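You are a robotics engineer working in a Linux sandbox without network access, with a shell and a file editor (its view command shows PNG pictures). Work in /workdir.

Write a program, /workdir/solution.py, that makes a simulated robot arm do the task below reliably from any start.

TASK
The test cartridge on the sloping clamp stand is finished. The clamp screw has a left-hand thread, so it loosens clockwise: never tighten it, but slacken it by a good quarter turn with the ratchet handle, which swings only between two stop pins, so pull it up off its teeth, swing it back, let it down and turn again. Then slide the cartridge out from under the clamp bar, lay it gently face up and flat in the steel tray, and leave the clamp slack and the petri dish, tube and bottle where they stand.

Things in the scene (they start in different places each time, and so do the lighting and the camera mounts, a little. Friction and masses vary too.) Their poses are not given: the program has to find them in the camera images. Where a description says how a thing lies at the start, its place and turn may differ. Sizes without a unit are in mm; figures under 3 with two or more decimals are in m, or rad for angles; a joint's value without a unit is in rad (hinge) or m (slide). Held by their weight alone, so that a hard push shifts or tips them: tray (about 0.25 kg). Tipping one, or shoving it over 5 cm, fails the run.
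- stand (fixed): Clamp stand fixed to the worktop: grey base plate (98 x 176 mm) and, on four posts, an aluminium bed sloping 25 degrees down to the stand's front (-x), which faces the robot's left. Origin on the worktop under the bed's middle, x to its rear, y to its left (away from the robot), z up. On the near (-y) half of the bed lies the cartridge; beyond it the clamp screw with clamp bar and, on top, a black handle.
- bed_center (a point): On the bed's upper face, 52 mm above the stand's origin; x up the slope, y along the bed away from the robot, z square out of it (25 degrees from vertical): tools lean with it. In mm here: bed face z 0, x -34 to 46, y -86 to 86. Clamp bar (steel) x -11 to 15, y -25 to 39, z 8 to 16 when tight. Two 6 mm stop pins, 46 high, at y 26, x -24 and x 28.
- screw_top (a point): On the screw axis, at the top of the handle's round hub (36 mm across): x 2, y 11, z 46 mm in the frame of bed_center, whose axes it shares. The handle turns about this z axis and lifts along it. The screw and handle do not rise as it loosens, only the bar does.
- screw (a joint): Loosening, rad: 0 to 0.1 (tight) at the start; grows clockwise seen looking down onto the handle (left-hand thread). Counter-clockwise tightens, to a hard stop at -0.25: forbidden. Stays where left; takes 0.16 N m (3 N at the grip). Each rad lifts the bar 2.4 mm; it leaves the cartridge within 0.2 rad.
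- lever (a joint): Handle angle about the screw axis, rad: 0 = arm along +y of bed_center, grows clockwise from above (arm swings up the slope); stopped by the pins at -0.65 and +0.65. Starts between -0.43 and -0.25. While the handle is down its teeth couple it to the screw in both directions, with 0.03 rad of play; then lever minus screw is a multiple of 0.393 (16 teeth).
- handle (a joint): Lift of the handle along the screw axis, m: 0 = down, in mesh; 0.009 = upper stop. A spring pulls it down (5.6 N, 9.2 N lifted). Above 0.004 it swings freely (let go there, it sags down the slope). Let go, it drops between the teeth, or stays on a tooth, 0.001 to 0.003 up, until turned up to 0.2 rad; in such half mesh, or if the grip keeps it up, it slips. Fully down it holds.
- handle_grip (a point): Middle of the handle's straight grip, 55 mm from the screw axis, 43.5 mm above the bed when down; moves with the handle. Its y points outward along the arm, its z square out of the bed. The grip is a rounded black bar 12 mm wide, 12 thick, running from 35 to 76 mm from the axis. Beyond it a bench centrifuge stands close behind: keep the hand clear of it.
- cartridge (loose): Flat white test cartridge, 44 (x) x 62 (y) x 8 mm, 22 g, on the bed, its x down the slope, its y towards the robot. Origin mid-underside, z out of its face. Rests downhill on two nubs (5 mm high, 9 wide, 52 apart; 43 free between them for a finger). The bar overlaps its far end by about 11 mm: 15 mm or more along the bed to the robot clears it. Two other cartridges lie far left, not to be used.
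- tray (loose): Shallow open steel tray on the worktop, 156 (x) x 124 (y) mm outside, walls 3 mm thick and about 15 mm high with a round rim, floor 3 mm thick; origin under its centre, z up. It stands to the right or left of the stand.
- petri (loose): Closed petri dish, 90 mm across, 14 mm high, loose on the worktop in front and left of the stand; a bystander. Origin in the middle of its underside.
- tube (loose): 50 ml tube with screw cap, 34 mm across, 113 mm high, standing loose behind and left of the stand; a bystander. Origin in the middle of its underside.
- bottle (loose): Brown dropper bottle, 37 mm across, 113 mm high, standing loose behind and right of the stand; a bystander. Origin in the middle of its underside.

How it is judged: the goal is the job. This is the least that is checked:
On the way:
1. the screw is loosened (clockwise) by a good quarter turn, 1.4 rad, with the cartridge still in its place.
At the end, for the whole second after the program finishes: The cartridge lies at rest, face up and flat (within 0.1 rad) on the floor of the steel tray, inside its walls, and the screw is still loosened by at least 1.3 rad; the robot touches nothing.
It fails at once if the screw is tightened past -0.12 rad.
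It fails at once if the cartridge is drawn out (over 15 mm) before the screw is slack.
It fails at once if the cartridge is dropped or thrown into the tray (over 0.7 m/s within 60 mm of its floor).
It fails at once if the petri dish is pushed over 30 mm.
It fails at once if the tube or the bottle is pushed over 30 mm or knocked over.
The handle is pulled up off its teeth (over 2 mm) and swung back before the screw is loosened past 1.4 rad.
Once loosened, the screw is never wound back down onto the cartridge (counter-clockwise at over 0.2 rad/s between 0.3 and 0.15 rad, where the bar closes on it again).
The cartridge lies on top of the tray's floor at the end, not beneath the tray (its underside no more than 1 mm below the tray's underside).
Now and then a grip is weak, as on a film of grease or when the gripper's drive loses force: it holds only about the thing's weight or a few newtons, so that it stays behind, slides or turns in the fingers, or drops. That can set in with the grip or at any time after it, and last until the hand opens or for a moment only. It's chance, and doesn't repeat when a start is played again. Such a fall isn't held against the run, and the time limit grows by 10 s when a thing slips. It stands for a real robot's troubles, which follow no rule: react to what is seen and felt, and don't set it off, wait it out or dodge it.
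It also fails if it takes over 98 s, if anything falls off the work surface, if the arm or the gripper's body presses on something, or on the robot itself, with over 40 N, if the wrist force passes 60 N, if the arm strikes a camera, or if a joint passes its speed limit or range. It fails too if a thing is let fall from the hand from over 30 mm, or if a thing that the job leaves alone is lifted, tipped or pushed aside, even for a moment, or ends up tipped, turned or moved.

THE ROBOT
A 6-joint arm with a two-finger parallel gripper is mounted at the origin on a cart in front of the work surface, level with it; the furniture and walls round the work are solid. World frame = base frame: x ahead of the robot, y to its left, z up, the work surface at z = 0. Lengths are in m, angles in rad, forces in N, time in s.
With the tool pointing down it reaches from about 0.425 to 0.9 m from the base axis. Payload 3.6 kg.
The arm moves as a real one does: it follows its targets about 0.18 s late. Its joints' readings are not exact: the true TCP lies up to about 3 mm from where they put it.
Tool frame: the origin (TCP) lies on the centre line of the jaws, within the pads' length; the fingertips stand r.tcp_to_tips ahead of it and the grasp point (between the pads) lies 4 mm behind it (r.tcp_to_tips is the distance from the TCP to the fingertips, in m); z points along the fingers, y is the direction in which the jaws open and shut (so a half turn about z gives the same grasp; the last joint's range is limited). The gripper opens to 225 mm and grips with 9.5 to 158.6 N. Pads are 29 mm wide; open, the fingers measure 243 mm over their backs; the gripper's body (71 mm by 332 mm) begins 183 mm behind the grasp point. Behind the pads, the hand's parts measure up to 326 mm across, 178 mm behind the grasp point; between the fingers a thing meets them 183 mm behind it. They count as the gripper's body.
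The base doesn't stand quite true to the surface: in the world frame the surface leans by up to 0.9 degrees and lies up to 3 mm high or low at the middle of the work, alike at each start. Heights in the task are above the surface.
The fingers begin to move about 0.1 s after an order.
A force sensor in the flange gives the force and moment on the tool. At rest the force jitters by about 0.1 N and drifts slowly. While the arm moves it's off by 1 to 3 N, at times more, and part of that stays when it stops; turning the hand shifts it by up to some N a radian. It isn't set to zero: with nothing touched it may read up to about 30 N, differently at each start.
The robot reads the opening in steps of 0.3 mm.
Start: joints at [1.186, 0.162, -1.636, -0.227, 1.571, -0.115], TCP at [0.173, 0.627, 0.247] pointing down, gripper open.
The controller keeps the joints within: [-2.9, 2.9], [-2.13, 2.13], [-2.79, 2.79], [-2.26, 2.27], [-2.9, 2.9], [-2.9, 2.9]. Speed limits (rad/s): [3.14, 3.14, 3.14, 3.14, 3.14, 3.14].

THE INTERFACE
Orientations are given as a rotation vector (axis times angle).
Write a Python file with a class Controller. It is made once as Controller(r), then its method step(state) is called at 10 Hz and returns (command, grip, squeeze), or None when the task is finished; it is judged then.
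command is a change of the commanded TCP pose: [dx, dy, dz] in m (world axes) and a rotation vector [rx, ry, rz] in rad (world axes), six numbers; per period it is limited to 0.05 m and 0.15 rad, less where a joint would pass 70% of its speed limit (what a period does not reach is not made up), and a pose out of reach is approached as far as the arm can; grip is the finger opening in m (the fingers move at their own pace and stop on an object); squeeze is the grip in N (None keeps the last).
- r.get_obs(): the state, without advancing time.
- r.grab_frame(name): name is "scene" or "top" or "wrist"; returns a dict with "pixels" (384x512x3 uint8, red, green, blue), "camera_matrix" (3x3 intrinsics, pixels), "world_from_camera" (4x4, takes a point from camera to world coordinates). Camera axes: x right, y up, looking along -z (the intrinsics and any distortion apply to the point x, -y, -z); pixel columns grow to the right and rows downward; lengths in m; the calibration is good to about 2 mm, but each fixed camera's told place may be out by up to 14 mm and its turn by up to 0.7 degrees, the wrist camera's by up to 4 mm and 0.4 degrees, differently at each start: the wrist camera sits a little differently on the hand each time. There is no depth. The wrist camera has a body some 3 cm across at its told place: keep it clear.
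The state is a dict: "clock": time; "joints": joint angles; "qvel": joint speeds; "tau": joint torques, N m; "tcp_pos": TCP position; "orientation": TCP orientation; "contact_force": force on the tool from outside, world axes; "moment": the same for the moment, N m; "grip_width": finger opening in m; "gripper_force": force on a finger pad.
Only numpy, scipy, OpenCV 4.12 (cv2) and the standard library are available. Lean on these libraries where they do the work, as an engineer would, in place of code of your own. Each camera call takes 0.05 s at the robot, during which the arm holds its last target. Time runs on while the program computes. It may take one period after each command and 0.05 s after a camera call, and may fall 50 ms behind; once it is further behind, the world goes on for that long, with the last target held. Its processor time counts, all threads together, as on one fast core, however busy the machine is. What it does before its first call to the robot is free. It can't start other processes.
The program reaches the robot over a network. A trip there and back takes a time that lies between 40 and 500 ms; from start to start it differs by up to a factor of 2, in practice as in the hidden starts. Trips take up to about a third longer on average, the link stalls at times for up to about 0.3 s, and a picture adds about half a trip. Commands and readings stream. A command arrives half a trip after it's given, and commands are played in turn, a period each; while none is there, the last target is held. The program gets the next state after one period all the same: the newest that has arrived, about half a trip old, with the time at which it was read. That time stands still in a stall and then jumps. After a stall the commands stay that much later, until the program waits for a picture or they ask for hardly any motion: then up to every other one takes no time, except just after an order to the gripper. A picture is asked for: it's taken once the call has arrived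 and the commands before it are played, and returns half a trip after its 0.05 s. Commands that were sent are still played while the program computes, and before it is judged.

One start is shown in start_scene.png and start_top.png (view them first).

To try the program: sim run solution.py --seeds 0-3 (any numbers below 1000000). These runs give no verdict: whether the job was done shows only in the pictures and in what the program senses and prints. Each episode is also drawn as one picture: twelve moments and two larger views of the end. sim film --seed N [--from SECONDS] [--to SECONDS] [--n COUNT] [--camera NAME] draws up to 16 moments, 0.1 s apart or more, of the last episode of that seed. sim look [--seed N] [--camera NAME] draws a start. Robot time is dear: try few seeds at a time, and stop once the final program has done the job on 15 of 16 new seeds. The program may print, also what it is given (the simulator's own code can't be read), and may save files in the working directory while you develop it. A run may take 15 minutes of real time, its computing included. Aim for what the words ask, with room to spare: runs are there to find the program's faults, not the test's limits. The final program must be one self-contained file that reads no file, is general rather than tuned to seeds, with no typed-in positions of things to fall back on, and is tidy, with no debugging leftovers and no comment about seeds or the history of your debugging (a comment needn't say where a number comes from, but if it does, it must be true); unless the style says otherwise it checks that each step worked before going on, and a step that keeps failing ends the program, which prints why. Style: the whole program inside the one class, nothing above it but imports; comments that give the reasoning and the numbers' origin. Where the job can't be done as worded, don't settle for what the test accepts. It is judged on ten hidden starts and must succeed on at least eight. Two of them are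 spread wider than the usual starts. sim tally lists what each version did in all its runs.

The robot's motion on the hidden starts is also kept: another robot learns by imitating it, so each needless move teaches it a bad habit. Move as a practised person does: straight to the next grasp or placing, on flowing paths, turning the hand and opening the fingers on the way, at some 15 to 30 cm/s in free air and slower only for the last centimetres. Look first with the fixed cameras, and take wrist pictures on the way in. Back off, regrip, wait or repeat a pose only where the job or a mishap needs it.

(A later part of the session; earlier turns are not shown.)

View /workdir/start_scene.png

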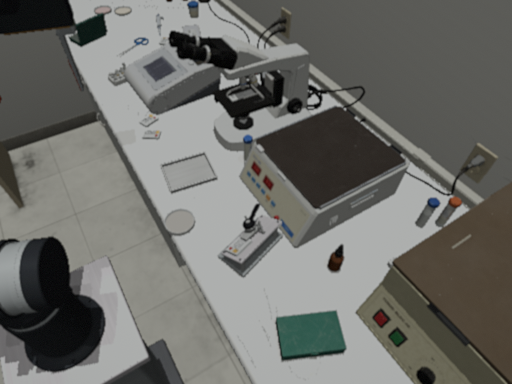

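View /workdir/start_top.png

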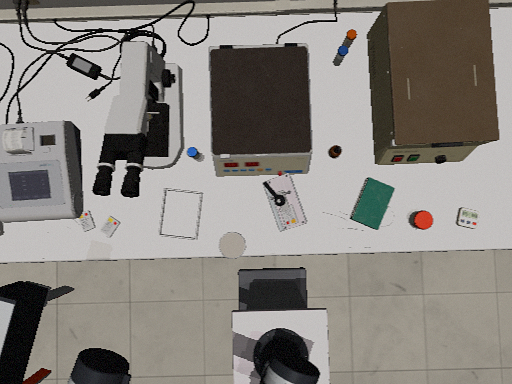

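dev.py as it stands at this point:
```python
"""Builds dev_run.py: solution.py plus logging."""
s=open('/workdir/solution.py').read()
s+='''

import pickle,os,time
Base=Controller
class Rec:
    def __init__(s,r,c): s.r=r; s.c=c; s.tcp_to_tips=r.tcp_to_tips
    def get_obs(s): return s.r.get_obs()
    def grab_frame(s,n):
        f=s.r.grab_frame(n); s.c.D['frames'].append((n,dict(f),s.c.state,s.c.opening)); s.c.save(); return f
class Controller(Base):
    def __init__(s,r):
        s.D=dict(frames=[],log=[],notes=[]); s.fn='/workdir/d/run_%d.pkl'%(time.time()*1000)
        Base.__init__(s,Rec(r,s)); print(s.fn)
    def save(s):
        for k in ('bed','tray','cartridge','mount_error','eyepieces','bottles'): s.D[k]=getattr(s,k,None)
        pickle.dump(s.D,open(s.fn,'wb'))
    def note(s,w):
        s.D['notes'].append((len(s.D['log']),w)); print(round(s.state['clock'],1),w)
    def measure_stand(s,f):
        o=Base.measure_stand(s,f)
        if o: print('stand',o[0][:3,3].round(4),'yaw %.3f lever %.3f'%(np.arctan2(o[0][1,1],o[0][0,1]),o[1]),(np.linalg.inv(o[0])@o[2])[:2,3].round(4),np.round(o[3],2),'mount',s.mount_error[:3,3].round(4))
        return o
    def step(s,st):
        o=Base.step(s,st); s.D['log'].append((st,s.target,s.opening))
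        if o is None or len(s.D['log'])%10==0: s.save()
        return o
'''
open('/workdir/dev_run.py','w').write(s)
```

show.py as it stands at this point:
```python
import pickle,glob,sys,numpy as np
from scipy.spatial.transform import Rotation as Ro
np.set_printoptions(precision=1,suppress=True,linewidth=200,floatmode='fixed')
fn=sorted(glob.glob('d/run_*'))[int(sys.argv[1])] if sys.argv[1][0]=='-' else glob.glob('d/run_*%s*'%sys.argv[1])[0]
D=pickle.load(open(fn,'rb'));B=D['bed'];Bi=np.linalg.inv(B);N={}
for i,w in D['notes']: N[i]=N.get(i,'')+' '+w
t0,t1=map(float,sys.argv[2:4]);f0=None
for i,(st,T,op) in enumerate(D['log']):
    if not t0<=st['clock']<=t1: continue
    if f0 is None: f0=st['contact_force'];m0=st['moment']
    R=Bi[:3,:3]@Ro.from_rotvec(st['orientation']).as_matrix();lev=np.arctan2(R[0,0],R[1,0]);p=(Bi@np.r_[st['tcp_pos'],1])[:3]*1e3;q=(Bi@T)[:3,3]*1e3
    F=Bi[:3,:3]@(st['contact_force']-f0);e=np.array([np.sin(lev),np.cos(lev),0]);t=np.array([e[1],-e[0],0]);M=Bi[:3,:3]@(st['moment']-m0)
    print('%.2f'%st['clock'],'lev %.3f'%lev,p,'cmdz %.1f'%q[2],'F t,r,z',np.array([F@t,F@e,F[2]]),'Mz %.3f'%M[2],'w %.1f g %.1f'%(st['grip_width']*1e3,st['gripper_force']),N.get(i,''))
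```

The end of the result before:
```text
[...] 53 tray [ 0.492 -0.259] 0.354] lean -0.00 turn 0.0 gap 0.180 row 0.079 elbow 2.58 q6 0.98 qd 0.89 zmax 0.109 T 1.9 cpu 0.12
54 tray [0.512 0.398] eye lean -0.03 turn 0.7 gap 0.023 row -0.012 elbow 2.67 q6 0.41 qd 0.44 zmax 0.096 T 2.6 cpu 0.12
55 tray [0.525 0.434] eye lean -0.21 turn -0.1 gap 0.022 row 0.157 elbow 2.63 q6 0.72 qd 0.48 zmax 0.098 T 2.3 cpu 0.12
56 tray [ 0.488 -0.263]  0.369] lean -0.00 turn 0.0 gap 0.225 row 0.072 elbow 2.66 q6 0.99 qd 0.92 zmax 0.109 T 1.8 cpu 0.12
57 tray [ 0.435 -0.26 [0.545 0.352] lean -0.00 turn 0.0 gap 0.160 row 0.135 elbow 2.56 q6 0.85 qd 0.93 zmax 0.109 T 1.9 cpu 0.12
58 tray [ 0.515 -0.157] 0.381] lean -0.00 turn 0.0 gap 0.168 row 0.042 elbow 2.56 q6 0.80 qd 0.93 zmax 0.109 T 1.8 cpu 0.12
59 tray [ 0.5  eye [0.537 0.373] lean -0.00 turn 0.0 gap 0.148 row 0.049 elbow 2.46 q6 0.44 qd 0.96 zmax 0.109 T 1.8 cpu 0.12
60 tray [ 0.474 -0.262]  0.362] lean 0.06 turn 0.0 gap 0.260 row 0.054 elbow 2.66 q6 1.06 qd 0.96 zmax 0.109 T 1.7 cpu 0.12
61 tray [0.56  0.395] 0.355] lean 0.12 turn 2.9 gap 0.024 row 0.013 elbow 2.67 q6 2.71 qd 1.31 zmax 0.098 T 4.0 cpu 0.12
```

```bash
cd /workdir; python3 dev.py; for s in 26 28 44 4; do sim run dev_run.py --seeds $s & done; wait
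```

```text
seed 28: ran (22.45 s, 0.55 s of it while the program computed)
  peaks (forces smoothed over 0.04 s; joint_speed as a share of its limit): {'wrist_N': 22.8, 'joint_speed': 0.27}
  printed:
    /workdir/d/run_1799221324961.pkl
    stand [0.5165 0.0455 0.0538] yaw -0.005 lever -0.313 [ 0.0029 -0.0454] [1.   0.99 1.  ] mount [ 0.0021 -0.0019 -0.0024]
    5.2 stroke
    7.4 closed
    8.3 lifted 8.2
    9.9 back
    10.4 stroke
    12.4 teeth 3 swung 0.92 caught -0.32 drive 1.5
    12.5 plan lean -0.00 turn 0.0
    14.6 at cartridge
    15.0 closed
    18.2 over tray
    19.8 touched [4.23334608e-04 7.59910721e-05 3.22581851e-04]
    21.1 end [array([ 0.00065074, -0.00058764,  0.003     ])]
seed 4: ran (24.55 s, 0.53 s of it while the program computed)
  peaks (forces smoothed over 0.04 s; joint_speed as a share of its limit): {'wrist_N': 29.62, 'joint_speed': 0.28}
  printed:
    /workdir/d/run_1799221324821.pkl
    stand [0.5187 0.0009 0.0539] yaw 0.018 lever -0.347 [ 0.0027 -0.0451] [1. 1. 1.] mount [ 0.0001 -0.0031 -0.0003]
    5.8 stroke
    8.3 closed
    9.2 lifted 7.4
    10.8 back
    11.3 stroke
    13.4 teeth 3 swung 0.92 caught -0.31 drive 1.5
    13.5 plan lean -0.00 turn 0.0
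    15.7 at cartridge
    16.1 closed
    19.8 over tray
    21.7 touched [ 0.00033721  0.00014175 -0.0008013 ]
    23.2 end [array([-0.01339465, -0.00081642,  0.003     ])]
seed 26: ran (26.37 s, 0.55 s of it while the program computed)
  peaks (forces smoothed over 0.04 s; joint_speed as a share of its limit): {'wrist_N': 26.44, 'joint_speed': 0.4}
  printed:
    /workdir/d/run_1799221325095.pkl
    stand [ 0.5072 -0.0335  0.0532] yaw 0.300 lever -0.343 [ 0.0028 -0.0446] [1.   0.99 1.  ] mount [ 0.0002  0.0022 -0.0033]
    6.0 stroke
    8.5 closed
    9.4 lifted 7.9
    11.0 back
    11.5 stroke
    13.5 teeth 3 swung 0.92 caught -0.33 drive 1.2
    13.6 plan lean 0.15 turn 2.7
    15.8 at cartridge
    16.3 closed
    21.5 over tray
    23.3 touched [0.00150334 0.0012276  0.00093523]
    24.9 end [array([-0.02603106,  0.00209576,  0.003     ])]
seed 44: ran (24.88 s, 0.62 s of it while the program computed)
  peaks (forces smoothed over 0.04 s; joint_speed as a share of its limit): {'wrist_N': 34.96, 'joint_speed': 0.39}
  printed:
    /workdir/d/run_1799221324568.pkl
    stand [0.4569 0.0382 0.0548] yaw 0.886 lever -0.320 [ 0.0027 -0.0433] [1. 1. 1.] mount [ 0.0026 -0.0006 -0.0055]
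    5.7 stroke
    8.2 closed
    9.0 lifted 8.7
    10.6 back
    11.1 stroke
    13.1 teeth 3 swung 0.92 caught -0.35 drive 1.5
    13.2 plan lean 0.27 turn -0.7
    15.5 at cartridge
    16.0 closed
    20.0 over tray
    21.6 touched [0.00043501 0.00053259 0.00096011]
    23.4 end [array([-0.00024895,  0.0007819 ,  0.003     ])]
seed 26 drawn, picture: /workdir/pics/film_14_26.png
1 run
seed 28 drawn, picture: /workdir/pics/film_12_28.png
1 run
seed 4 drawn, picture: /workdir/pics/film_11_4.png
1 run
seed 44 drawn, picture: /workdir/pics/film_13_44.png
1 run
```

View /workdir/pics/film_14_26.png

```bash
cd /workdir; python3 show.py 1324568 4.5 24 | cut -c1-140; sim tally | tail -5
```

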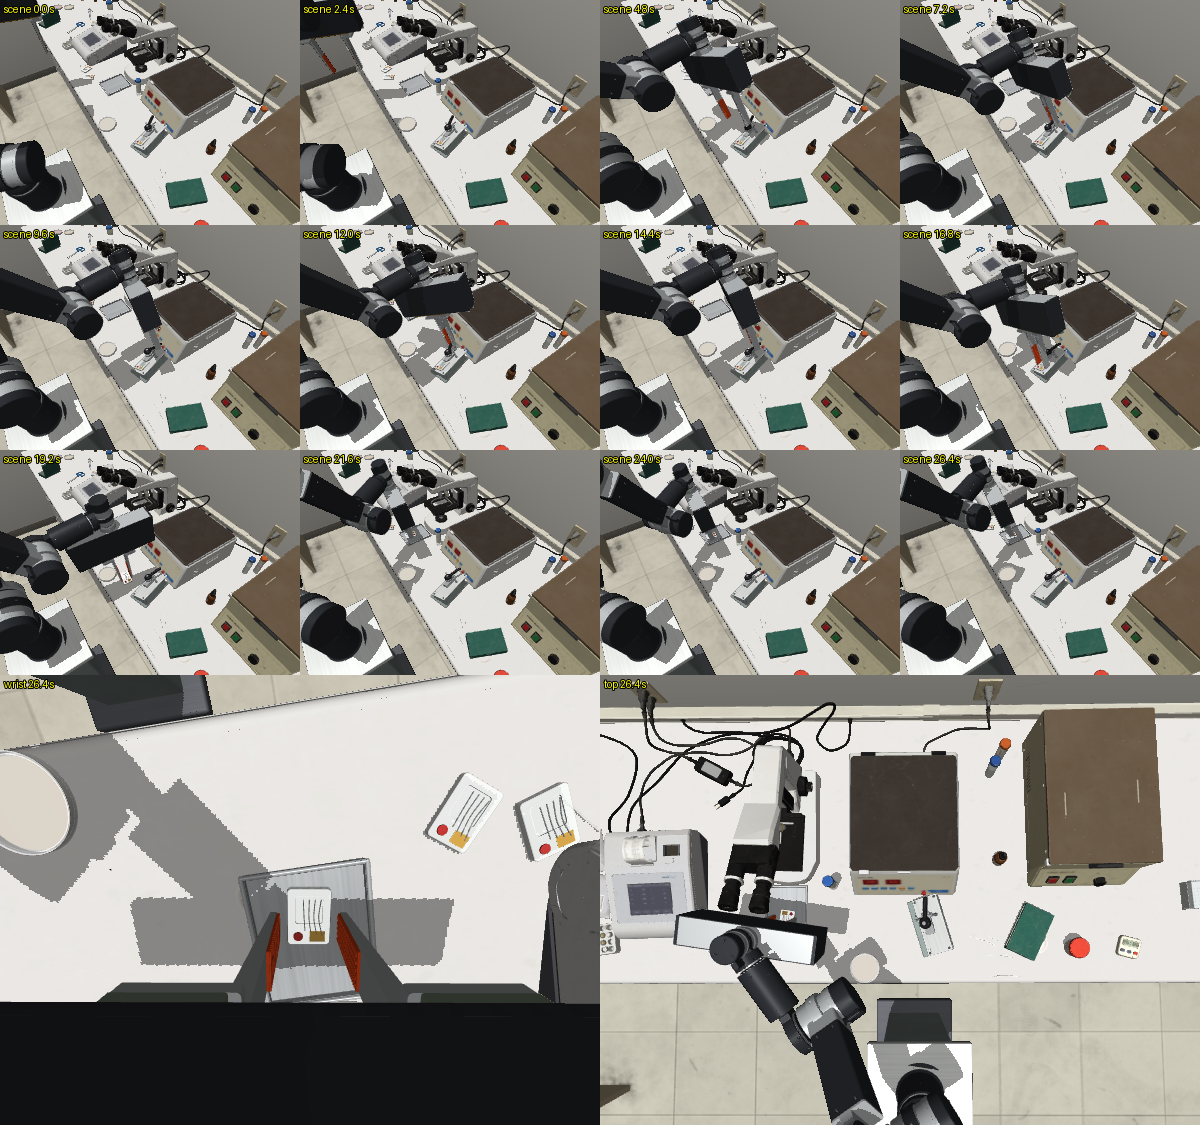

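```text
4.62 lev 0.032 [ 7.3  5.2 94.4] cmdz 89.6 F t,r,z [0.0 0.0 0.0] Mz 0.000 w 129.9 g 0.0 
4.74 lev 0.032 [ 7.3  5.0 94.0] cmdz 85.2 F t,r,z [-0.0  0.1  0.3] Mz 0.024 w 129.9 g 0.0 
4.83 lev 0.031 [ 7.3  4.8 93.8] cmdz 80.0 F t,r,z [0.1 0.2 0.4] Mz 0.005 w 129.9 g 0.0 
4.94 lev 0.029 [ 7.3  5.0 93.4] cmdz 74.6 F t,r,z [-0.1  0.1  0.9] Mz 0.010 w 127.7 g 0.0 
5.04 lev 0.018 [ 6.8  5.9 91.7] cmdz 68.9 F t,r,z [ 1.5 -0.5  0.9] Mz -0.000 w 116.3 g 0.0 
5.14 lev -0.015 [ 3.7  9.8 88.2] cmdz 62.6 F t,r,z [1.4 1.4 1.3] Mz 0.013 w 103.3 g 0.0 
5.23 lev -0.062 [-1.0 15.6 83.5] cmdz 55.6 F t,r,z [-0.6 -1.5 -0.2] Mz 0.042 w 90.9 g 0.0 
5.34 lev -0.130 [-5.3 26.3 78.2] cmdz 48.4 F t,r,z [-0.6  0.9  0.4] Mz 0.085 w 76.2 g 0.0 
5.44 lev -0.193 [-9.0 36.6 73.1] cmdz 42.3 F t,r,z [-0.4  1.0 -0.4] Mz 0.098 w 62.9 g 0.0 
5.53 lev -0.242 [-11.7  44.7  68.0] cmdz 38.7 F t,r,z [-0.1  0.0  0.4] Mz 0.119 w 50.4 g 0.0 
5.64 lev -0.282 [-13.7  51.2  61.4] cmdz 37.5 F t,r,z [-1.3 -0.2  0.9] Mz 0.157 w 35.7 g 0.0 
5.74 lev -0.300 [-13.1  56.3  56.0] cmdz 37.5 F t,r,z [-0.7  1.5  0.5] Mz 0.137 w 30.7 g 0.0  stroke
5.84 lev -0.308 [-11.9  60.6  51.1] cmdz 37.5 F t,r,z [1.3 0.3 1.0] Mz 0.169 w 30.2 g 0.0 
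5.93 lev -0.311 [-12.4  61.4  45.9] cmdz 37.5 F t,r,z [-0.2  0.9  0.1] Mz 0.141 w 29.9 g 0.0 
6.04 lev -0.312 [-12.9  61.7  41.5] cmdz 37.5 F t,r,z [-0.5  0.4  0.1] Mz 0.169 w 29.9 g 0.0 
6.14 lev -0.310 [-13.3  61.9  39.4] cmdz 37.5 F t,r,z [-0.5  0.5 -0.2] Mz 0.159 w 27.7 g 0.0 
6.24 lev -0.304 [-13.1  61.8  38.5] cmdz 37.5 F t,r,z [ 0.3 -0.3 -0.0] Mz 0.172 w 18.0 g 0.0 
6.34 lev -0.270 [-12.5  61.1  37.8] cmdz 37.5 F t,r,z [-0.2 -0.4 -0.1] Mz 0.142 w 15.8 g 0.0 
6.42 lev -0.229 [-11.5  60.1  37.2] cmdz 37.5 F t,r,z [-0.2  0.5  0.3] Mz 0.145 w 15.5 g 0.0 
6.54 lev -0.155 [-7.8 60.7 37.1] cmdz 37.5 F t,r,z [-0.4 -0.6  0.0] Mz 0.104 w 15.5 g 0.4 
6.64 lev -0.085 [-4.7 61.1 36.7] cmdz 37.5 F t,r,z [-0.9 -0.4  1.2] Mz 0.093 w 15.5 g 0.6 
6.74 lev -0.013 [-1.5 61.1 36.0] cmdz 37.5 F t,r,z [-1.9 -0.1  2.2] Mz 0.076 w 15.5 g 0.9 
6.84 lev 0.059 [ 1.7 60.8 35.2] cmdz 37.5 F t,r,z [-1.6  0.9  2.6] Mz 0.058 w 15.5 g 1.1 
6.94 lev 0.132 [ 4.8 60.4 34.6] cmdz 37.5 F t,r,z [-3.1  1.6  3.1] Mz 0.015 w 15.5 g 1.4 
7.04 lev 0.205 [ 8.4 59.9 34.5] cmdz 37.5 F t,r,z [-2.6  2.0  3.4] Mz 0.023 w 15.5 g 1.6 
7.14 lev 0.278 [12.2 59.1 34.5] cmdz 37.5 F t,r,z [-2.6  1.7  2.8] Mz -0.002 w 15.5 g 1.6 
7.23 lev 0.346 [15.5 58.2 34.6] cmdz 37.5 F t,r,z [-3.9  3.7  2.9] Mz -0.024 w 15.5 g 1.6 
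7.34 lev 0.423 [19.4 56.7 34.6] cmdz 37.5 F t,r,z [-2.8  2.0  1.5] Mz -0.054 w 15.5 g 1.6 
7.43 lev 0.479 [22.2 55.5 34.6] cmdz 37.5 F t,r,z [-1.9  2.4  1.0] Mz -0.076 w 15.5 g 1.6 
7.54 lev 0.526 [24.5 54.4 34.7] cmdz 37.5 F t,r,z [-1.4  2.8  1.4] Mz -0.086 w 15.5 g 1.5 
7.64 lev 0.550 [25.9 53.7 34.8] cmdz 37.5 F t,r,z [-0.4  0.1 -1.0] Mz -0.096 w 15.5 g 1.3 
7.73 lev 0.560 [27.1 53.7 35.4] cmdz 37.5 F t,r,z [-0.7 -2.2 -2.1] Mz -0.053 w 15.5 g 1.2 
7.84 lev 0.566 [28.8 54.6 36.6] cmdz 37.5 F t,r,z [-1.1 -1.8 -1.3] Mz -0.052 w 15.5 g 1.2 
7.92 lev 0.568 [29.6 55.2 37.2] cmdz 37.5 F t,r,z [-0.6 -2.0 -1.4] Mz -0.047 w 15.5 g 1.2 
8.04 lev 0.569 [30.2 55.6 37.7] cmdz 37.5 F t,r,z [-0.7 -2.3 -1.1] Mz -0.050 w 15.5 g 1.2 
8.14 lev 0.570 [30.5 55.8 37.9] cmdz 37.5 F t,r,z [-1.2 -1.6 -1.4] Mz -0.054 w 14.1 g 1.4 
8.23 lev 0.570 [30.7 55.7 37.9] cmdz 38.0 F t,r,z [ 2.7 -3.7 -1.7] Mz 0.108 w 11.9 g 16.0  closed
8.33 lev 0.570 [30.7 55.7 37.9] cmdz 39.6 F t,r,z [ 2.3 -3.7 -2.3] Mz 0.089 w 11.9 g 16.0 
8.44 lev 0.570 [30.7 55.7 38.0] cmdz 42.2 F t,r,z [ 2.3 -4.1 -2.2] Mz 0.086 w 11.9 g 16.0 
8.54 lev 0.570 [30.7 55.7 37.9] cmdz 44.9 F t,r,z [ 2.4 -1.4 -1.6] Mz 0.086 w 11.9 g 16.0 
8.63 lev 0.570 [30.7 55.7 37.9] cmdz 46.5 F t,r,z [ 2.1 -3.5 -2.9] Mz 0.067 w 11.9 g 16.0 
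8.74 lev 0.571 [30.7 55.5 38.3] cmdz 47.0 F t,r,z [ 1.5 -1.6 -8.1] Mz 0.076 w 11.9 g 16.0 
8.84 lev 0.572 [31.1 55.3 39.6] cmdz 47.0 F t,r,z [-1.8 -0.8 -7.0] Mz -0.269 w 11.9 g 16.0 
8.94 lev 0.574 [31.4 55.1 41.5] cmdz 47.0 F t,r,z [-5.0  0.3 -7.7] Mz -0.484 w 11.9 g 16.0 
9.03 lev 0.573 [31.3 55.2 43.7] cmdz 47.0 F t,r,z [-3.3 -0.2 -7.8] Mz -0.375 w 11.9 g 16.0  lifted 8.7
9.14 lev 0.572 [30.9 55.3 45.6] cmdz 46.9 F t,r,z [ 2.9 -2.0 -8.4] Mz -0.102 w 11.9 g 16.0 
9.24 lev 0.571 [30.9 55.4 46.6] cmdz 46.7 F t,r,z [ 3.0 -2.7 -8.6] Mz -0.076 w 11.9 g 16.0 
9.34 lev 0.571 [30.9 55.4 47.1] cmdz 46.5 F t,r,z [ 3.0 -2.9 -9.1] Mz -0.015 w 11.9 g 16.0 
9.43 lev 0.570 [30.8 55.5 47.2] cmdz 46.3 F t,r,z [ 3.6 -3.2 -9.5] Mz -0.001 w 11.9 g 16.0 
9.53 lev 0.566 [30.6 55.6 47.4] cmdz 46.1 F t,r,z [  4.5  -5.0 -11.6] Mz 0.016 w 11.9 g 16.0 
9.64 lev 0.535 [29.3 56.5 47.8] cmdz 45.9 F t,r,z [  3.3 -10.6 -15.1] Mz -0.062 w 11.9 g 16.0 
9.74 lev 0.487 [27.3 57.8 48.3] cmdz 45.7 F t,r,z [  0.6 -21.3 -20.5] Mz -0.176 w 11.9 g 16.0 
9.84 lev 0.426 [24.6 59.4 48.5] cmdz 45.6 F t,r,z [ -3.5 -29.2 -21.3] Mz -0.298 w 11.9 g 16.0 
9.94 lev 0.358 [21.5 60.9 48.3] cmdz 45.4 F t,r,z [ -3.2 -24.4 -17.7] Mz -0.301 w 11.9 g 16.0 
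10.04 lev 0.288 [17.9 62.1 48.1] cmdz 45.2 F t,r,z [ -3.5 -19.3 -12.8] Mz -0.295 w 11.9 g 16.0 
10.14 lev 0.218 [14.5 63.1 48.0] cmdz 45.0 F t,r,z [ -5.4 -19.2 -10.7] Mz -0.333 w 11.9 g 16.0 
10.23 lev 0.154 [11.3 63.8 47.9] cmdz 44.8 F t,r,z [ -6.0 -18.9 -10.0] Mz -0.323 w 12.2 g 16.0 
10.33 lev 0.084 [ 7.9 64.4 47.9] cmdz 44.6 F t,r,z [ -7.2 -17.7  -9.0] Mz -0.364 w 12.2 g 16.1 
10.44 lev 0.011 [ 4.3 64.8 47.9] cmdz 44.5 F t,r,z [ -7.5 -17.3  -8.6] Mz -0.357 w 12.2 g 16.1 
10.54 lev -0.058 [ 0.9 64.8 47.8] cmdz 44.5 F t,r,z [ -8.4 -15.0  -7.3] Mz -0.371 w 12.5 g 16.2 
10.64 lev -0.127 [-2.6 64.6 47.7] cmdz 43.9 F t,r,z [ -8.7 -13.7  -8.2] Mz -0.330 w 12.5 g 16.1  back
10.73 lev -0.189 [-5.8 64.3 47.6] cmdz 42.2 F t,r,z [ -9.0 -12.8  -8.9] Mz -0.358 w 12.5 g 16.3 
10.83 lev -0.250 [-8.8 63.8 47.6] cmdz 39.8 F t,r,z [ -9.7 -11.3  -8.8] Mz -0.329 w 12.7 g 16.3 
10.94 lev -0.296 [-11.1  63.3  47.5] cmdz 38.1 F t,r,z [ -9.1 -11.0  -8.8] Mz -0.313 w 12.7 g 16.3 
11.04 lev -0.319 [-12.2  63.0  47.3] cmdz 37.5 F t,r,z [ -9.9 -11.3  -8.2] Mz -0.322 w 12.7 g 16.4 
11.14 lev -0.328 [-12.6  63.0  46.8] cmdz 37.5 F t,r,z [ -9.7 -11.4  -8.6] Mz -0.301 w 12.7 g 16.3  stroke
11.23 lev -0.332 [-12.8  63.0  45.7] cmdz 37.5 F t,r,z [ -9.7 -12.9  -8.1] Mz -0.307 w 12.7 g 16.3 
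11.34 lev -0.335 [-13.1  63.0  43.9] cmdz 37.5 F t,r,z [-10.0 -15.3  -7.1] Mz -0.274 w 12.7 g 16.2 
11.44 lev -0.337 [-13.2  63.0  42.4] cmdz 37.5 F t,r,z [ -9.6 -17.4  -6.9] Mz -0.306 w 12.7 g 16.2 
11.54 lev -0.337 [-13.2  63.6  41.8] cmdz 37.5 F t,r,z [-2.4  6.9 -0.1] Mz 0.166 w 13.6 g 0.8 
11.63 lev -0.335 [-12.2  64.7  42.4] cmdz 37.5 F t,r,z [-2.3 -0.6 -2.1] Mz 0.183 w 15.2 g 1.1 
11.73 lev -0.309 [-12.1  64.6  41.5] cmdz 37.5 F t,r,z [-1.6  0.8  1.6] Mz 0.163 w 15.5 g 0.7 
11.83 lev -0.264 [-11.2  63.6  40.6] cmdz 37.5 F t,r,z [-2.9  1.7 -0.1] Mz 0.212 w 15.5 g 1.2 
11.94 lev -0.197 [-7.4 64.5 40.9] cmdz 37.5 F t,r,z [-2.0  0.0 -0.3] Mz 0.174 w 15.5 g 1.3 
12.04 lev -0.130 [-4.1 65.0 40.5] cmdz 37.5 F t,r,z [-3.6  0.3  2.0] Mz 0.156 w 15.5 g 1.4 
12.12 lev -0.073 [-1.3 65.2 40.1] cmdz 37.5 F t,r,z [-3.1 -0.6  3.8] Mz 0.118 w 15.5 g 1.3 
12.24 lev 0.008 [ 2.4 65.2 39.4] cmdz 37.5 F t,r,z [-2.8 -0.4  3.8] Mz 0.095 w 15.5 g 1.4 
12.34 lev 0.078 [ 5.6 64.9 38.7] cmdz 37.5 F t,r,z [-2.8  0.6  4.4] Mz 0.080 w 15.5 g 1.4 
12.44 lev 0.148 [ 8.8 64.4 38.2] cmdz 37.5 F t,r,z [-3.6  0.0  3.3] Mz 0.050 w 15.5 g 1.4 
12.54 lev 0.218 [12.5 63.8 38.2] cmdz 37.5 F t,r,z [-2.8  0.5  3.7] Mz 0.026 w 15.5 g 1.4 
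12.63 lev 0.283 [15.8 63.0 38.2] cmdz 37.5 F t,r,z [-1.5  0.4  4.3] Mz 0.007 w 15.5 g 1.4 
12.74 lev 0.359 [19.6 61.8 38.2] cmdz 37.5 F t,r,z [-1.5  0.5  3.8] Mz -0.000 w 15.5 g 1.4 
12.84 lev 0.428 [23.0 60.4 38.2] cmdz 37.5 F t,r,z [-1.6  0.9  3.3] Mz -0.040 w 15.5 g 1.4 
12.94 lev 0.487 [25.9 59.0 38.2] cmdz 37.5 F t,r,z [-2.0  0.5  2.5] Mz -0.045 w 15.5 g 1.4 
13.03 lev 0.526 [27.8 58.1 38.2] cmdz 37.5 F t,r,z [-0.8  0.9  3.3] Mz -0.075 w 15.5 g 1.3 
13.14 lev 0.553 [29.1 57.2 38.1] cmdz 37.5 F t,r,z [-0.6  1.3  2.9] Mz -0.085 w 15.5 g 1.3  teeth 3 swung 0.92 caught -0.35 drive 1.5
13.24 lev 0.563 [29.9 56.8 38.1] cmdz 39.5 F t,r,z [-1.0  1.8  2.2] Mz -0.073 w 15.5 g 1.3  plan lean 0.27 turn -0.7
13.34 lev 0.567 [30.4 56.5 38.2] cmdz 45.4 F t,r,z [-1.0  2.1  2.3] Mz -0.070 w 15.5 g 1.3 
13.44 lev 0.569 [30.6 56.2 38.1] cmdz 55.1 F t,r,z [-1.0  2.0  2.3] Mz -0.087 w 15.5 g 1.3 
13.53 lev 0.570 [30.8 56.1 38.1] cmdz 64.7 F t,r,z [0.2 1.0 2.1] Mz -0.089 w 16.1 g 0.8 
13.64 lev 0.570 [30.6 55.5 38.1] cmdz 70.1 F t,r,z [ 2.1  0.3 -0.2] Mz -0.114 w 26.9 g 0.0 
13.74 lev 0.571 [30.9 55.0 39.6] cmdz 71.4 F t,r,z [ 1.8 -0.1 -0.4] Mz -0.098 w 40.2 g 0.0 
13.84 lev 0.574 [31.6 54.6 44.1] cmdz 70.6 F t,r,z [ 2.2  0.5 -0.5] Mz -0.104 w 51.5 g 0.0 
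13.94 lev 0.571 [31.2 54.4 51.6] cmdz 69.9 F t,r,z [2.8 0.6 0.8] Mz -0.133 w 53.7 g 0.0 
14.04 lev 0.561 [30.3 51.9 59.9] cmdz 67.9 F t,r,z [2.6 0.3 0.6] Mz -0.148 w 54.0 g 0.0 
14.13 lev 0.524 [28.6 45.3 65.6] cmdz 62.8 F t,r,z [ 1.9  1.8 -0.5] Mz -0.165 w 54.0 g 0.0 
14.23 lev 0.454 [25.2 33.1 68.9] cmdz 54.0 F t,r,z [1.6 1.0 1.1] Mz -0.191 w 54.0 g 0.0 
14.32 lev 0.372 [21.1 18.6 69.6] cmdz 42.8 F t,r,z [2.1 2.2 1.2] Mz -0.217 w 54.0 g 0.0 
14.43 lev 0.264 [15.7 -0.3 69.3] cmdz 32.4 F t,r,z [ 2.3  1.5 -0.4] Mz -0.270 w 54.0 g 0.0 
14.54 lev 0.163 [ 10.7 -17.9  67.4] cmdz 24.7 F t,r,z [ 0.8  0.6 -0.2] Mz -0.322 w 54.0 g 0.0 
14.63 lev 0.097 [  9.2 -27.8  65.1] cmdz 19.5 F t,r,z [-1.1  0.7 -2.9] Mz -0.369 w 54.0 g 0.0 
14.73 lev 0.051 [  9.6 -33.7  60.9] cmdz 16.2 F t,r,z [ 1.9 -0.0  0.8] Mz -0.340 w 54.0 g 0.0 
14.84 lev 0.024 [  7.5 -36.5  51.1] cmdz 14.2 F t,r,z [-0.0 -0.3  0.2] Mz -0.368 w 54.0 g 0.0 
14.94 lev 0.015 [  7.0 -37.3  41.4] cmdz 13.6 F t,r,z [ 0.1  0.3 -0.8] Mz -0.365 w 54.0 g 0.0 
15.04 lev 0.012 [  6.7 -37.7  33.0] cmdz 13.6 F t,r,z [ 0.7  0.3 -1.0] Mz -0.355 w 54.0 g 0.0 
15.14 lev 0.011 [  6.7 -37.9  26.8] cmdz 13.6 F t,r,z [ 0.2 -0.1 -0.5] Mz -0.356 w 54.0 g 0.0 
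15.23 lev 0.009 [  6.7 -38.2  22.5] cmdz 13.6 F t,r,z [1.3 0.6 0.5] Mz -0.343 w 54.0 g 0.0 
15.33 lev 0.005 [  5.9 -39.6  18.7] cmdz 13.6 F t,r,z [ 1.0  0.7 -0.5] Mz -0.353 w 54.0 g 0.0 
15.44 lev 0.002 [  4.9 -40.9  16.2] cmdz 13.6 F t,r,z [ 0.4  0.3 -1.0] Mz -0.380 w 54.0 g 0.0 
15.54 lev -0.000 [  4.3 -41.7  15.1] cmdz 13.6 F t,r,z [ 0.5  0.9 -0.5] Mz -0.365 w 54.0 g 0.0  at cartridge
15.64 lev -0.001 [  4.1 -42.1  14.5] cmdz 13.6 F t,r,z [ 0.5  0.6 -0.1] Mz -0.385 w 54.0 g 0.0 
15.74 lev -0.002 [  3.9 -42.3  14.3] cmdz 13.6 F t,r,z [ 0.7  0.8 -0.3] Mz -0.380 w 54.0 g 0.0 
15.83 lev -0.002 [  3.9 -42.4  14.2] cmdz 13.6 F t,r,z [ 0.6  0.5 -0.1] Mz -0.386 w 54.0 g 0.0 
15.93 lev -0.002 [  3.8 -42.5  14.2] cmdz 13.6 F t,r,z [ 0.5  0.8 -0.2] Mz -0.373 w 53.5 g 0.0 
16.04 lev -0.003 [  3.8 -42.5  14.1] cmdz 13.7 F t,r,z [0.6 0.3 0.2] Mz -0.394 w 43.5 g 12.2  closed
16.13 lev -0.003 [  3.8 -42.5  14.1] cmdz 14.2 F t,r,z [0.9 0.4 0.4] Mz -0.395 w 43.5 g 12.0 
16.24 lev -0.003 [  3.8 -42.5  14.1] cmdz 15.0 F t,r,z [0.5 0.4 0.4] Mz -0.371 w 43.5 g 12.0 
16.34 lev -0.003 [  3.8 -42.5  14.1] cmdz 15.7 F t,r,z [0.6 0.6 0.4] Mz -0.379 w 43.5 g 12.0 
16.44 lev -0.003 [  3.8 -42.5  14.1] cmdz 16.0 F t,r,z [0.6 0.5 0.6] Mz -0.374 w 43.5 g 12.0 
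16.54 lev -0.003 [  3.8 -42.5  14.1] cmdz 16.1 F t,r,z [0.5 0.4 0.5] Mz -0.370 w 43.5 g 12.0 
16.64 lev -0.003 [  3.8 -42.5  14.1] cmdz 16.1 F t,r,z [0.8 0.6 0.4] Mz -0.385 w 43.5 g 12.0 
16.74 lev -0.003 [  3.7 -42.8  14.1] cmdz 16.1 F t,r,z [1.1 1.8 3.5] Mz -0.371 w 43.5 g 12.0 
16.82 lev -0.004 [  3.3 -44.0  14.2] cmdz 16.1 F t,r,z [ 0.3  1.1 -0.2] Mz -0.390 w 43.5 g 12.0 
16.94 lev -0.006 [  4.3 -45.7  14.5] cmdz 16.4 F t,r,z [ 0.6  1.3 -0.2] Mz -0.407 w 43.5 g 12.0 
17.04 lev -0.006 [  6.5 -47.1  14.9] cmdz 18.6 F t,r,z [-0.1  0.4 -1.3] Mz -0.403 w 43.5 g 12.0 
17.13 lev -0.006 [  8.8 -48.6  15.2] cmdz 24.1 F t,r,z [-0.1  0.9 -0.2] Mz -0.408 w 43.5 g 12.0 
17.24 lev -0.005 [ 12.1 -50.2  16.0] cmdz 32.6 F t,r,z [-1.3 -0.0 -2.4] Mz -0.417 w 43.5 g 12.0 
17.34 lev -0.002 [ 15.8 -51.4  17.4] cmdz 43.3 F t,r,z [ 1.4  1.6 -1.1] Mz -0.344 w 43.5 g 12.0 
17.44 lev -0.002 [ 15.7 -56.3  17.8] cmdz 55.6 F t,r,z [ 0.6  1.2 -1.3] Mz -0.400 w 43.5 g 12.0 
17.54 lev 0.000 [ 16.2 -59.9  20.2] cmdz 69.3 F t,r,z [ 0.4  0.3 -0.1] Mz -0.387 w 43.5 g 12.0 
17.64 lev 0.001 [ 16.2 -62.9  24.8] cmdz 81.9 F t,r,z [ 1.4  1.2 -0.5] Mz -0.343 w 43.5 g 12.0 
17.74 lev -0.005 [ 12.8 -68.9  29.9] cmdz 90.5 F t,r,z [-2.1 -1.2 -2.3] Mz -0.451 w 43.5 g 12.0 
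17.84 lev -0.005 [ 10.9 -70.5  38.0] cmdz 93.9 F t,r,z [ 0.1 -1.1 -2.3] Mz -0.408 w 43.5 g 12.0 
17.94 lev 0.006 [  9.2 -65.8  48.7] cmdz 93.3 F t,r,z [-0.0 -0.2 -1.1] Mz -0.402 w 43.5 g 12.0 
18.04 lev 0.023 [  5.6 -55.9  60.5] cmdz 90.7 F t,r,z [ 1.2 -1.3 -1.0] Mz -0.402 w 43.5 g 12.0 
18.14 lev 0.048 [  0.3 -42.5  72.5] cmdz 87.6 F t,r,z [ 0.9  0.3 -3.2] Mz -0.455 w 43.5 g 12.0 
18.24 lev 0.079 [ -6.0 -26.3  84.0] cmdz 84.5 F t,r,z [1.8 0.3 1.1] Mz -0.427 w 43.5 g 12.0 
18.34 lev 0.109 [-15.8 -10.0  90.2] cmdz 81.3 F t,r,z [2.0 0.4 0.6] Mz -0.474 w 43.5 g 12.0 
18.44 lev 0.140 [-28.0   6.4  92.1] cmdz 78.1 F t,r,z [ 1.5 -0.6  0.1] Mz -0.490 w 43.5 g 12.0 
18.53 lev 0.167 [-40.1  21.4  91.4] cmdz 75.0 F t,r,z [ 1.9  0.5 -0.7] Mz -0.510 w 43.5 g 12.0 
18.62 lev 0.195 [-52.6  36.4  89.4] cmdz 72.0 F t,r,z [ 0.9  0.3 -1.6] Mz -0.513 w 43.5 g 12.0 
18.72 lev 0.223 [-65.3  51.4  86.8] cmdz 70.5 F t,r,z [ 2.1 -1.4 -1.1] Mz -0.529 w 43.5 g 12.0 
18.84 lev 0.262 [-82.7  71.8  83.0] cmdz 71.7 F t,r,z [ 3.5  0.4 -1.0] Mz -0.555 w 43.5 g 12.0 
18.94 lev 0.291 [-97.4  86.9  79.7] cmdz 75.5 F t,r,z [ 2.9  2.5 -2.0] Mz -0.563 w 43.5 g 12.0 
19.04 lev 0.321 [-112.5  101.4   76.3] cmdz 80.7 F t,r,z [ 1.3  0.7 -2.2] Mz -0.551 w 43.5 g 12.0 
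19.12 lev 0.347 [-124.0  115.1   73.9] cmdz 86.2 F t,r,z [ 1.4  1.9 -2.4] Mz -0.554 w 43.5 g 12.0 
19.24 lev 0.386 [-139.8  134.5   71.8] cmdz 91.6 F t,r,z [ 2.0 -0.5 -3.1] Mz -0.544 w 43.5 g 12.0 
19.33 lev 0.417 [-151.6  150.0   71.9] cmdz 97.1 F t,r,z [ 3.6  0.5 -3.5] Mz -0.510 w 43.5 g 12.0 
19.42 lev 0.448 [-161.7  164.5   73.7] cmdz 100.6 F t,r,z [ 3.5  0.8 -2.6] Mz -0.481 w 43.5 g 12.0 
19.43 lev 0.454 [-163.7  167.4   74.2] cmdz 99.8 F t,r,z [ 4.7  0.7 -2.7] Mz -0.472 w 43.5 g 12.0 
19.64 lev 0.520 [-186.7  205.4   83.8] cmdz 94.7 F t,r,z [ 1.7  1.4 -2.1] Mz -0.473 w 43.5 g 12.0 
19.74 lev 0.539 [-195.6  222.3   88.7] cmdz 88.7 F t,r,z [-0.8  0.8 -1.2] Mz -0.637 w 43.5 g 12.0 
19.84 lev 0.549 [-201.8  232.7   91.6] cmdz 85.1 F t,r,z [ 5.8 -1.1 -2.4] Mz -0.343 w 43.5 g 12.0 
19.93 lev 0.553 [-210.4  244.8   95.0] cmdz 84.0 F t,r,z [ 4.5  0.8 -2.1] Mz -0.464 w 43.5 g 12.0 
20.03 lev 0.554 [-220.4  259.5   98.5] cmdz 84.0 F t,r,z [ 3.0  0.3 -1.6] Mz -0.505 w 43.5 g 12.0  over tray
20.13 lev 0.555 [-230.2  271.6   99.5] cmdz 83.7 F t,r,z [ 1.4  2.9 -0.3] Mz -0.631 w 43.5 g 12.0 
20.24 lev 0.553 [-239.9  277.3   95.9] cmdz 83.4 F t,r,z [ 1.9 -0.5 -2.3] Mz -0.537 w 43.5 g 12.0 
20.34 lev 0.554 [-244.7  281.8   91.4] cmdz 82.9 F t,r,z [ 2.3  0.5 -2.7] Mz -0.537 w 43.5 g 12.0 
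20.44 lev 0.555 [-246.5  285.2   88.2] cmdz 82.4 F t,r,z [ 2.4  0.5 -2.1] Mz -0.509 w 43.5 g 12.0 
20.54 lev 0.556 [-247.0  287.3   86.7] cmdz 82.0 F t,r,z [ 2.6  0.8 -1.9] Mz -0.480 w 43.5 g 12.0 
20.64 lev 0.557 [-247.1  288.5   86.1] cmdz 81.5 F t,r,z [ 3.1  0.3 -2.1] Mz -0.482 w 43.5 g 12.0 
20.74 lev 0.557 [-247.3  288.9   85.7] cmdz 81.1 F t,r,z [ 3.0  1.2 -1.2] Mz -0.506 w 43.5 g 12.0 
20.83 lev 0.557 [-248.1  288.0   84.8] cmdz 80.6 F t,r,z [ 2.8  0.6 -1.5] Mz -0.471 w 43.5 g 12.0 
20.94 lev 0.556 [-249.0  287.1   83.8] cmdz 80.2 F t,r,z [ 3.2  0.8 -1.8] Mz -0.494 w 43.5 g 12.0 
21.03 lev 0.556 [-249.4  286.7   83.1] cmdz 79.7 F t,r,z [ 3.4  1.0 -1.9] Mz -0.496 w 43.5 g 12.0 
21.14 lev 0.556 [-249.8  286.4   82.5] cmdz 79.3 F t,r,z [ 3.3  1.0 -1.3] Mz -0.499 w 43.5 g 12.0 
21.24 lev 0.556 [-250.1  286.3   82.0] cmdz 78.9 F t,r,z [ 3.3  1.2 -1.6] Mz -0.497 w 43.5 g 12.0 
21.34 lev 0.556 [-250.3  286.2   81.5] cmdz 78.5 F t,r,z [ 3.4  0.9 -1.6] Mz -0.487 w 43.5 g 12.0 
21.44 lev 0.556 [-250.6  286.1   81.0] cmdz 78.2 F t,r,z [ 3.4  0.9 -1.3] Mz -0.483 w 43.5 g 12.0 
21.54 lev 0.556 [-250.8  286.2   80.6] cmdz 77.9 F t,r,z [ 3.5  1.3 -0.8] Mz -0.481 w 43.5 g 12.0 
21.64 lev 0.556 [-250.8  286.5   80.4] cmdz 80.3 F t,r,z [6.1 0.8 5.2] Mz -0.005 w 43.5 g 12.2  touched [0.00043501 0.00053259 0.00096011]
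21.74 lev 0.556 [-250.8  286.8   80.2] cmdz 80.3 F t,r,z [8.8 0.8 9.0] Mz 0.407 w 43.5 g 12.2 
21.84 lev 0.556 [-250.8  287.2   80.2] cmdz 80.3 F t,r,z [10.7  0.4 12.8] Mz 0.676 w 43.5 g 12.3 
21.94 lev 0.556 [-250.8  287.5   80.1] cmdz 80.3 F t,r,z [12.0 -0.1 16.3] Mz 0.952 w 43.5 g 12.3 
22.04 lev 0.556 [-250.7  287.6   80.1] cmdz 80.3 F t,r,z [12.2  0.4 16.2] Mz 0.948 w 43.5 g 12.3 
22.14 lev 0.556 [-250.8  287.5   80.0] cmdz 80.3 F t,r,z [ 2.6  3.8 -1.1] Mz -0.688 w 44.0 g 0.5 
22.24 lev 0.556 [-250.8  287.6   80.1] cmdz 81.8 F t,r,z [3.4 2.1 0.2] Mz -0.486 w 51.5 g 0.0 
22.32 lev 0.556 [-250.9  287.5   80.0] cmdz 86.2 F t,r,z [ 2.5  0.6 -2.6] Mz -0.502 w 53.2 g 0.0 
22.32 lev 0.556 [-250.9  287.5   80.0] cmdz 93.6 F t,r,z [ 2.5  0.6 -2.6] Mz -0.502 w 53.2 g 0.0 
22.32 lev 0.556 [-250.9  287.5   80.0] cmdz 100.9 F t,r,z [ 2.5  0.6 -2.6] Mz -0.502 w 53.2 g 0.0 
22.64 lev 0.555 [-251.7  285.4   79.6] cmdz 105.4 F t,r,z [ 2.4  1.0 -1.8] Mz -0.467 w 53.5 g 0.0 
22.73 lev 0.555 [-251.8  285.2   79.6] cmdz 106.8 F t,r,z [ 2.6  1.1 -1.6] Mz -0.493 w 53.5 g 0.0 
22.84 lev 0.554 [-252.2  284.5   79.4] cmdz 106.8 F t,r,z [ 2.4  1.0 -1.6] Mz -0.518 w 53.5 g 0.0  end [array([-0.00024895,  0.0007819 ,  0.
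version 6, dev_run.py: 2 runs, on seeds 1-2; peak wrist force 26 N, highest fall 6 mm, largest shift of a thing to be left alone 0 mm
version 7, dev_run.py: 2 runs, on seeds 2-3; peak wrist force 29 N, highest fall 0 mm, largest shift of a thing to be left alone 0 mm
version 8, probe3.py: 1 runs, on seeds 0; peak wrist force 4 N, highest fall 0 mm, largest shift of a thing to be left alone 0 mm
version 9, dev_run.py: 4 runs, on seeds 4,26,28,44; peak wrist force 35 N, highest fall 0 mm, largest shift of a thing to be left alone 0 mm
The program as it stands hasn't run.
```

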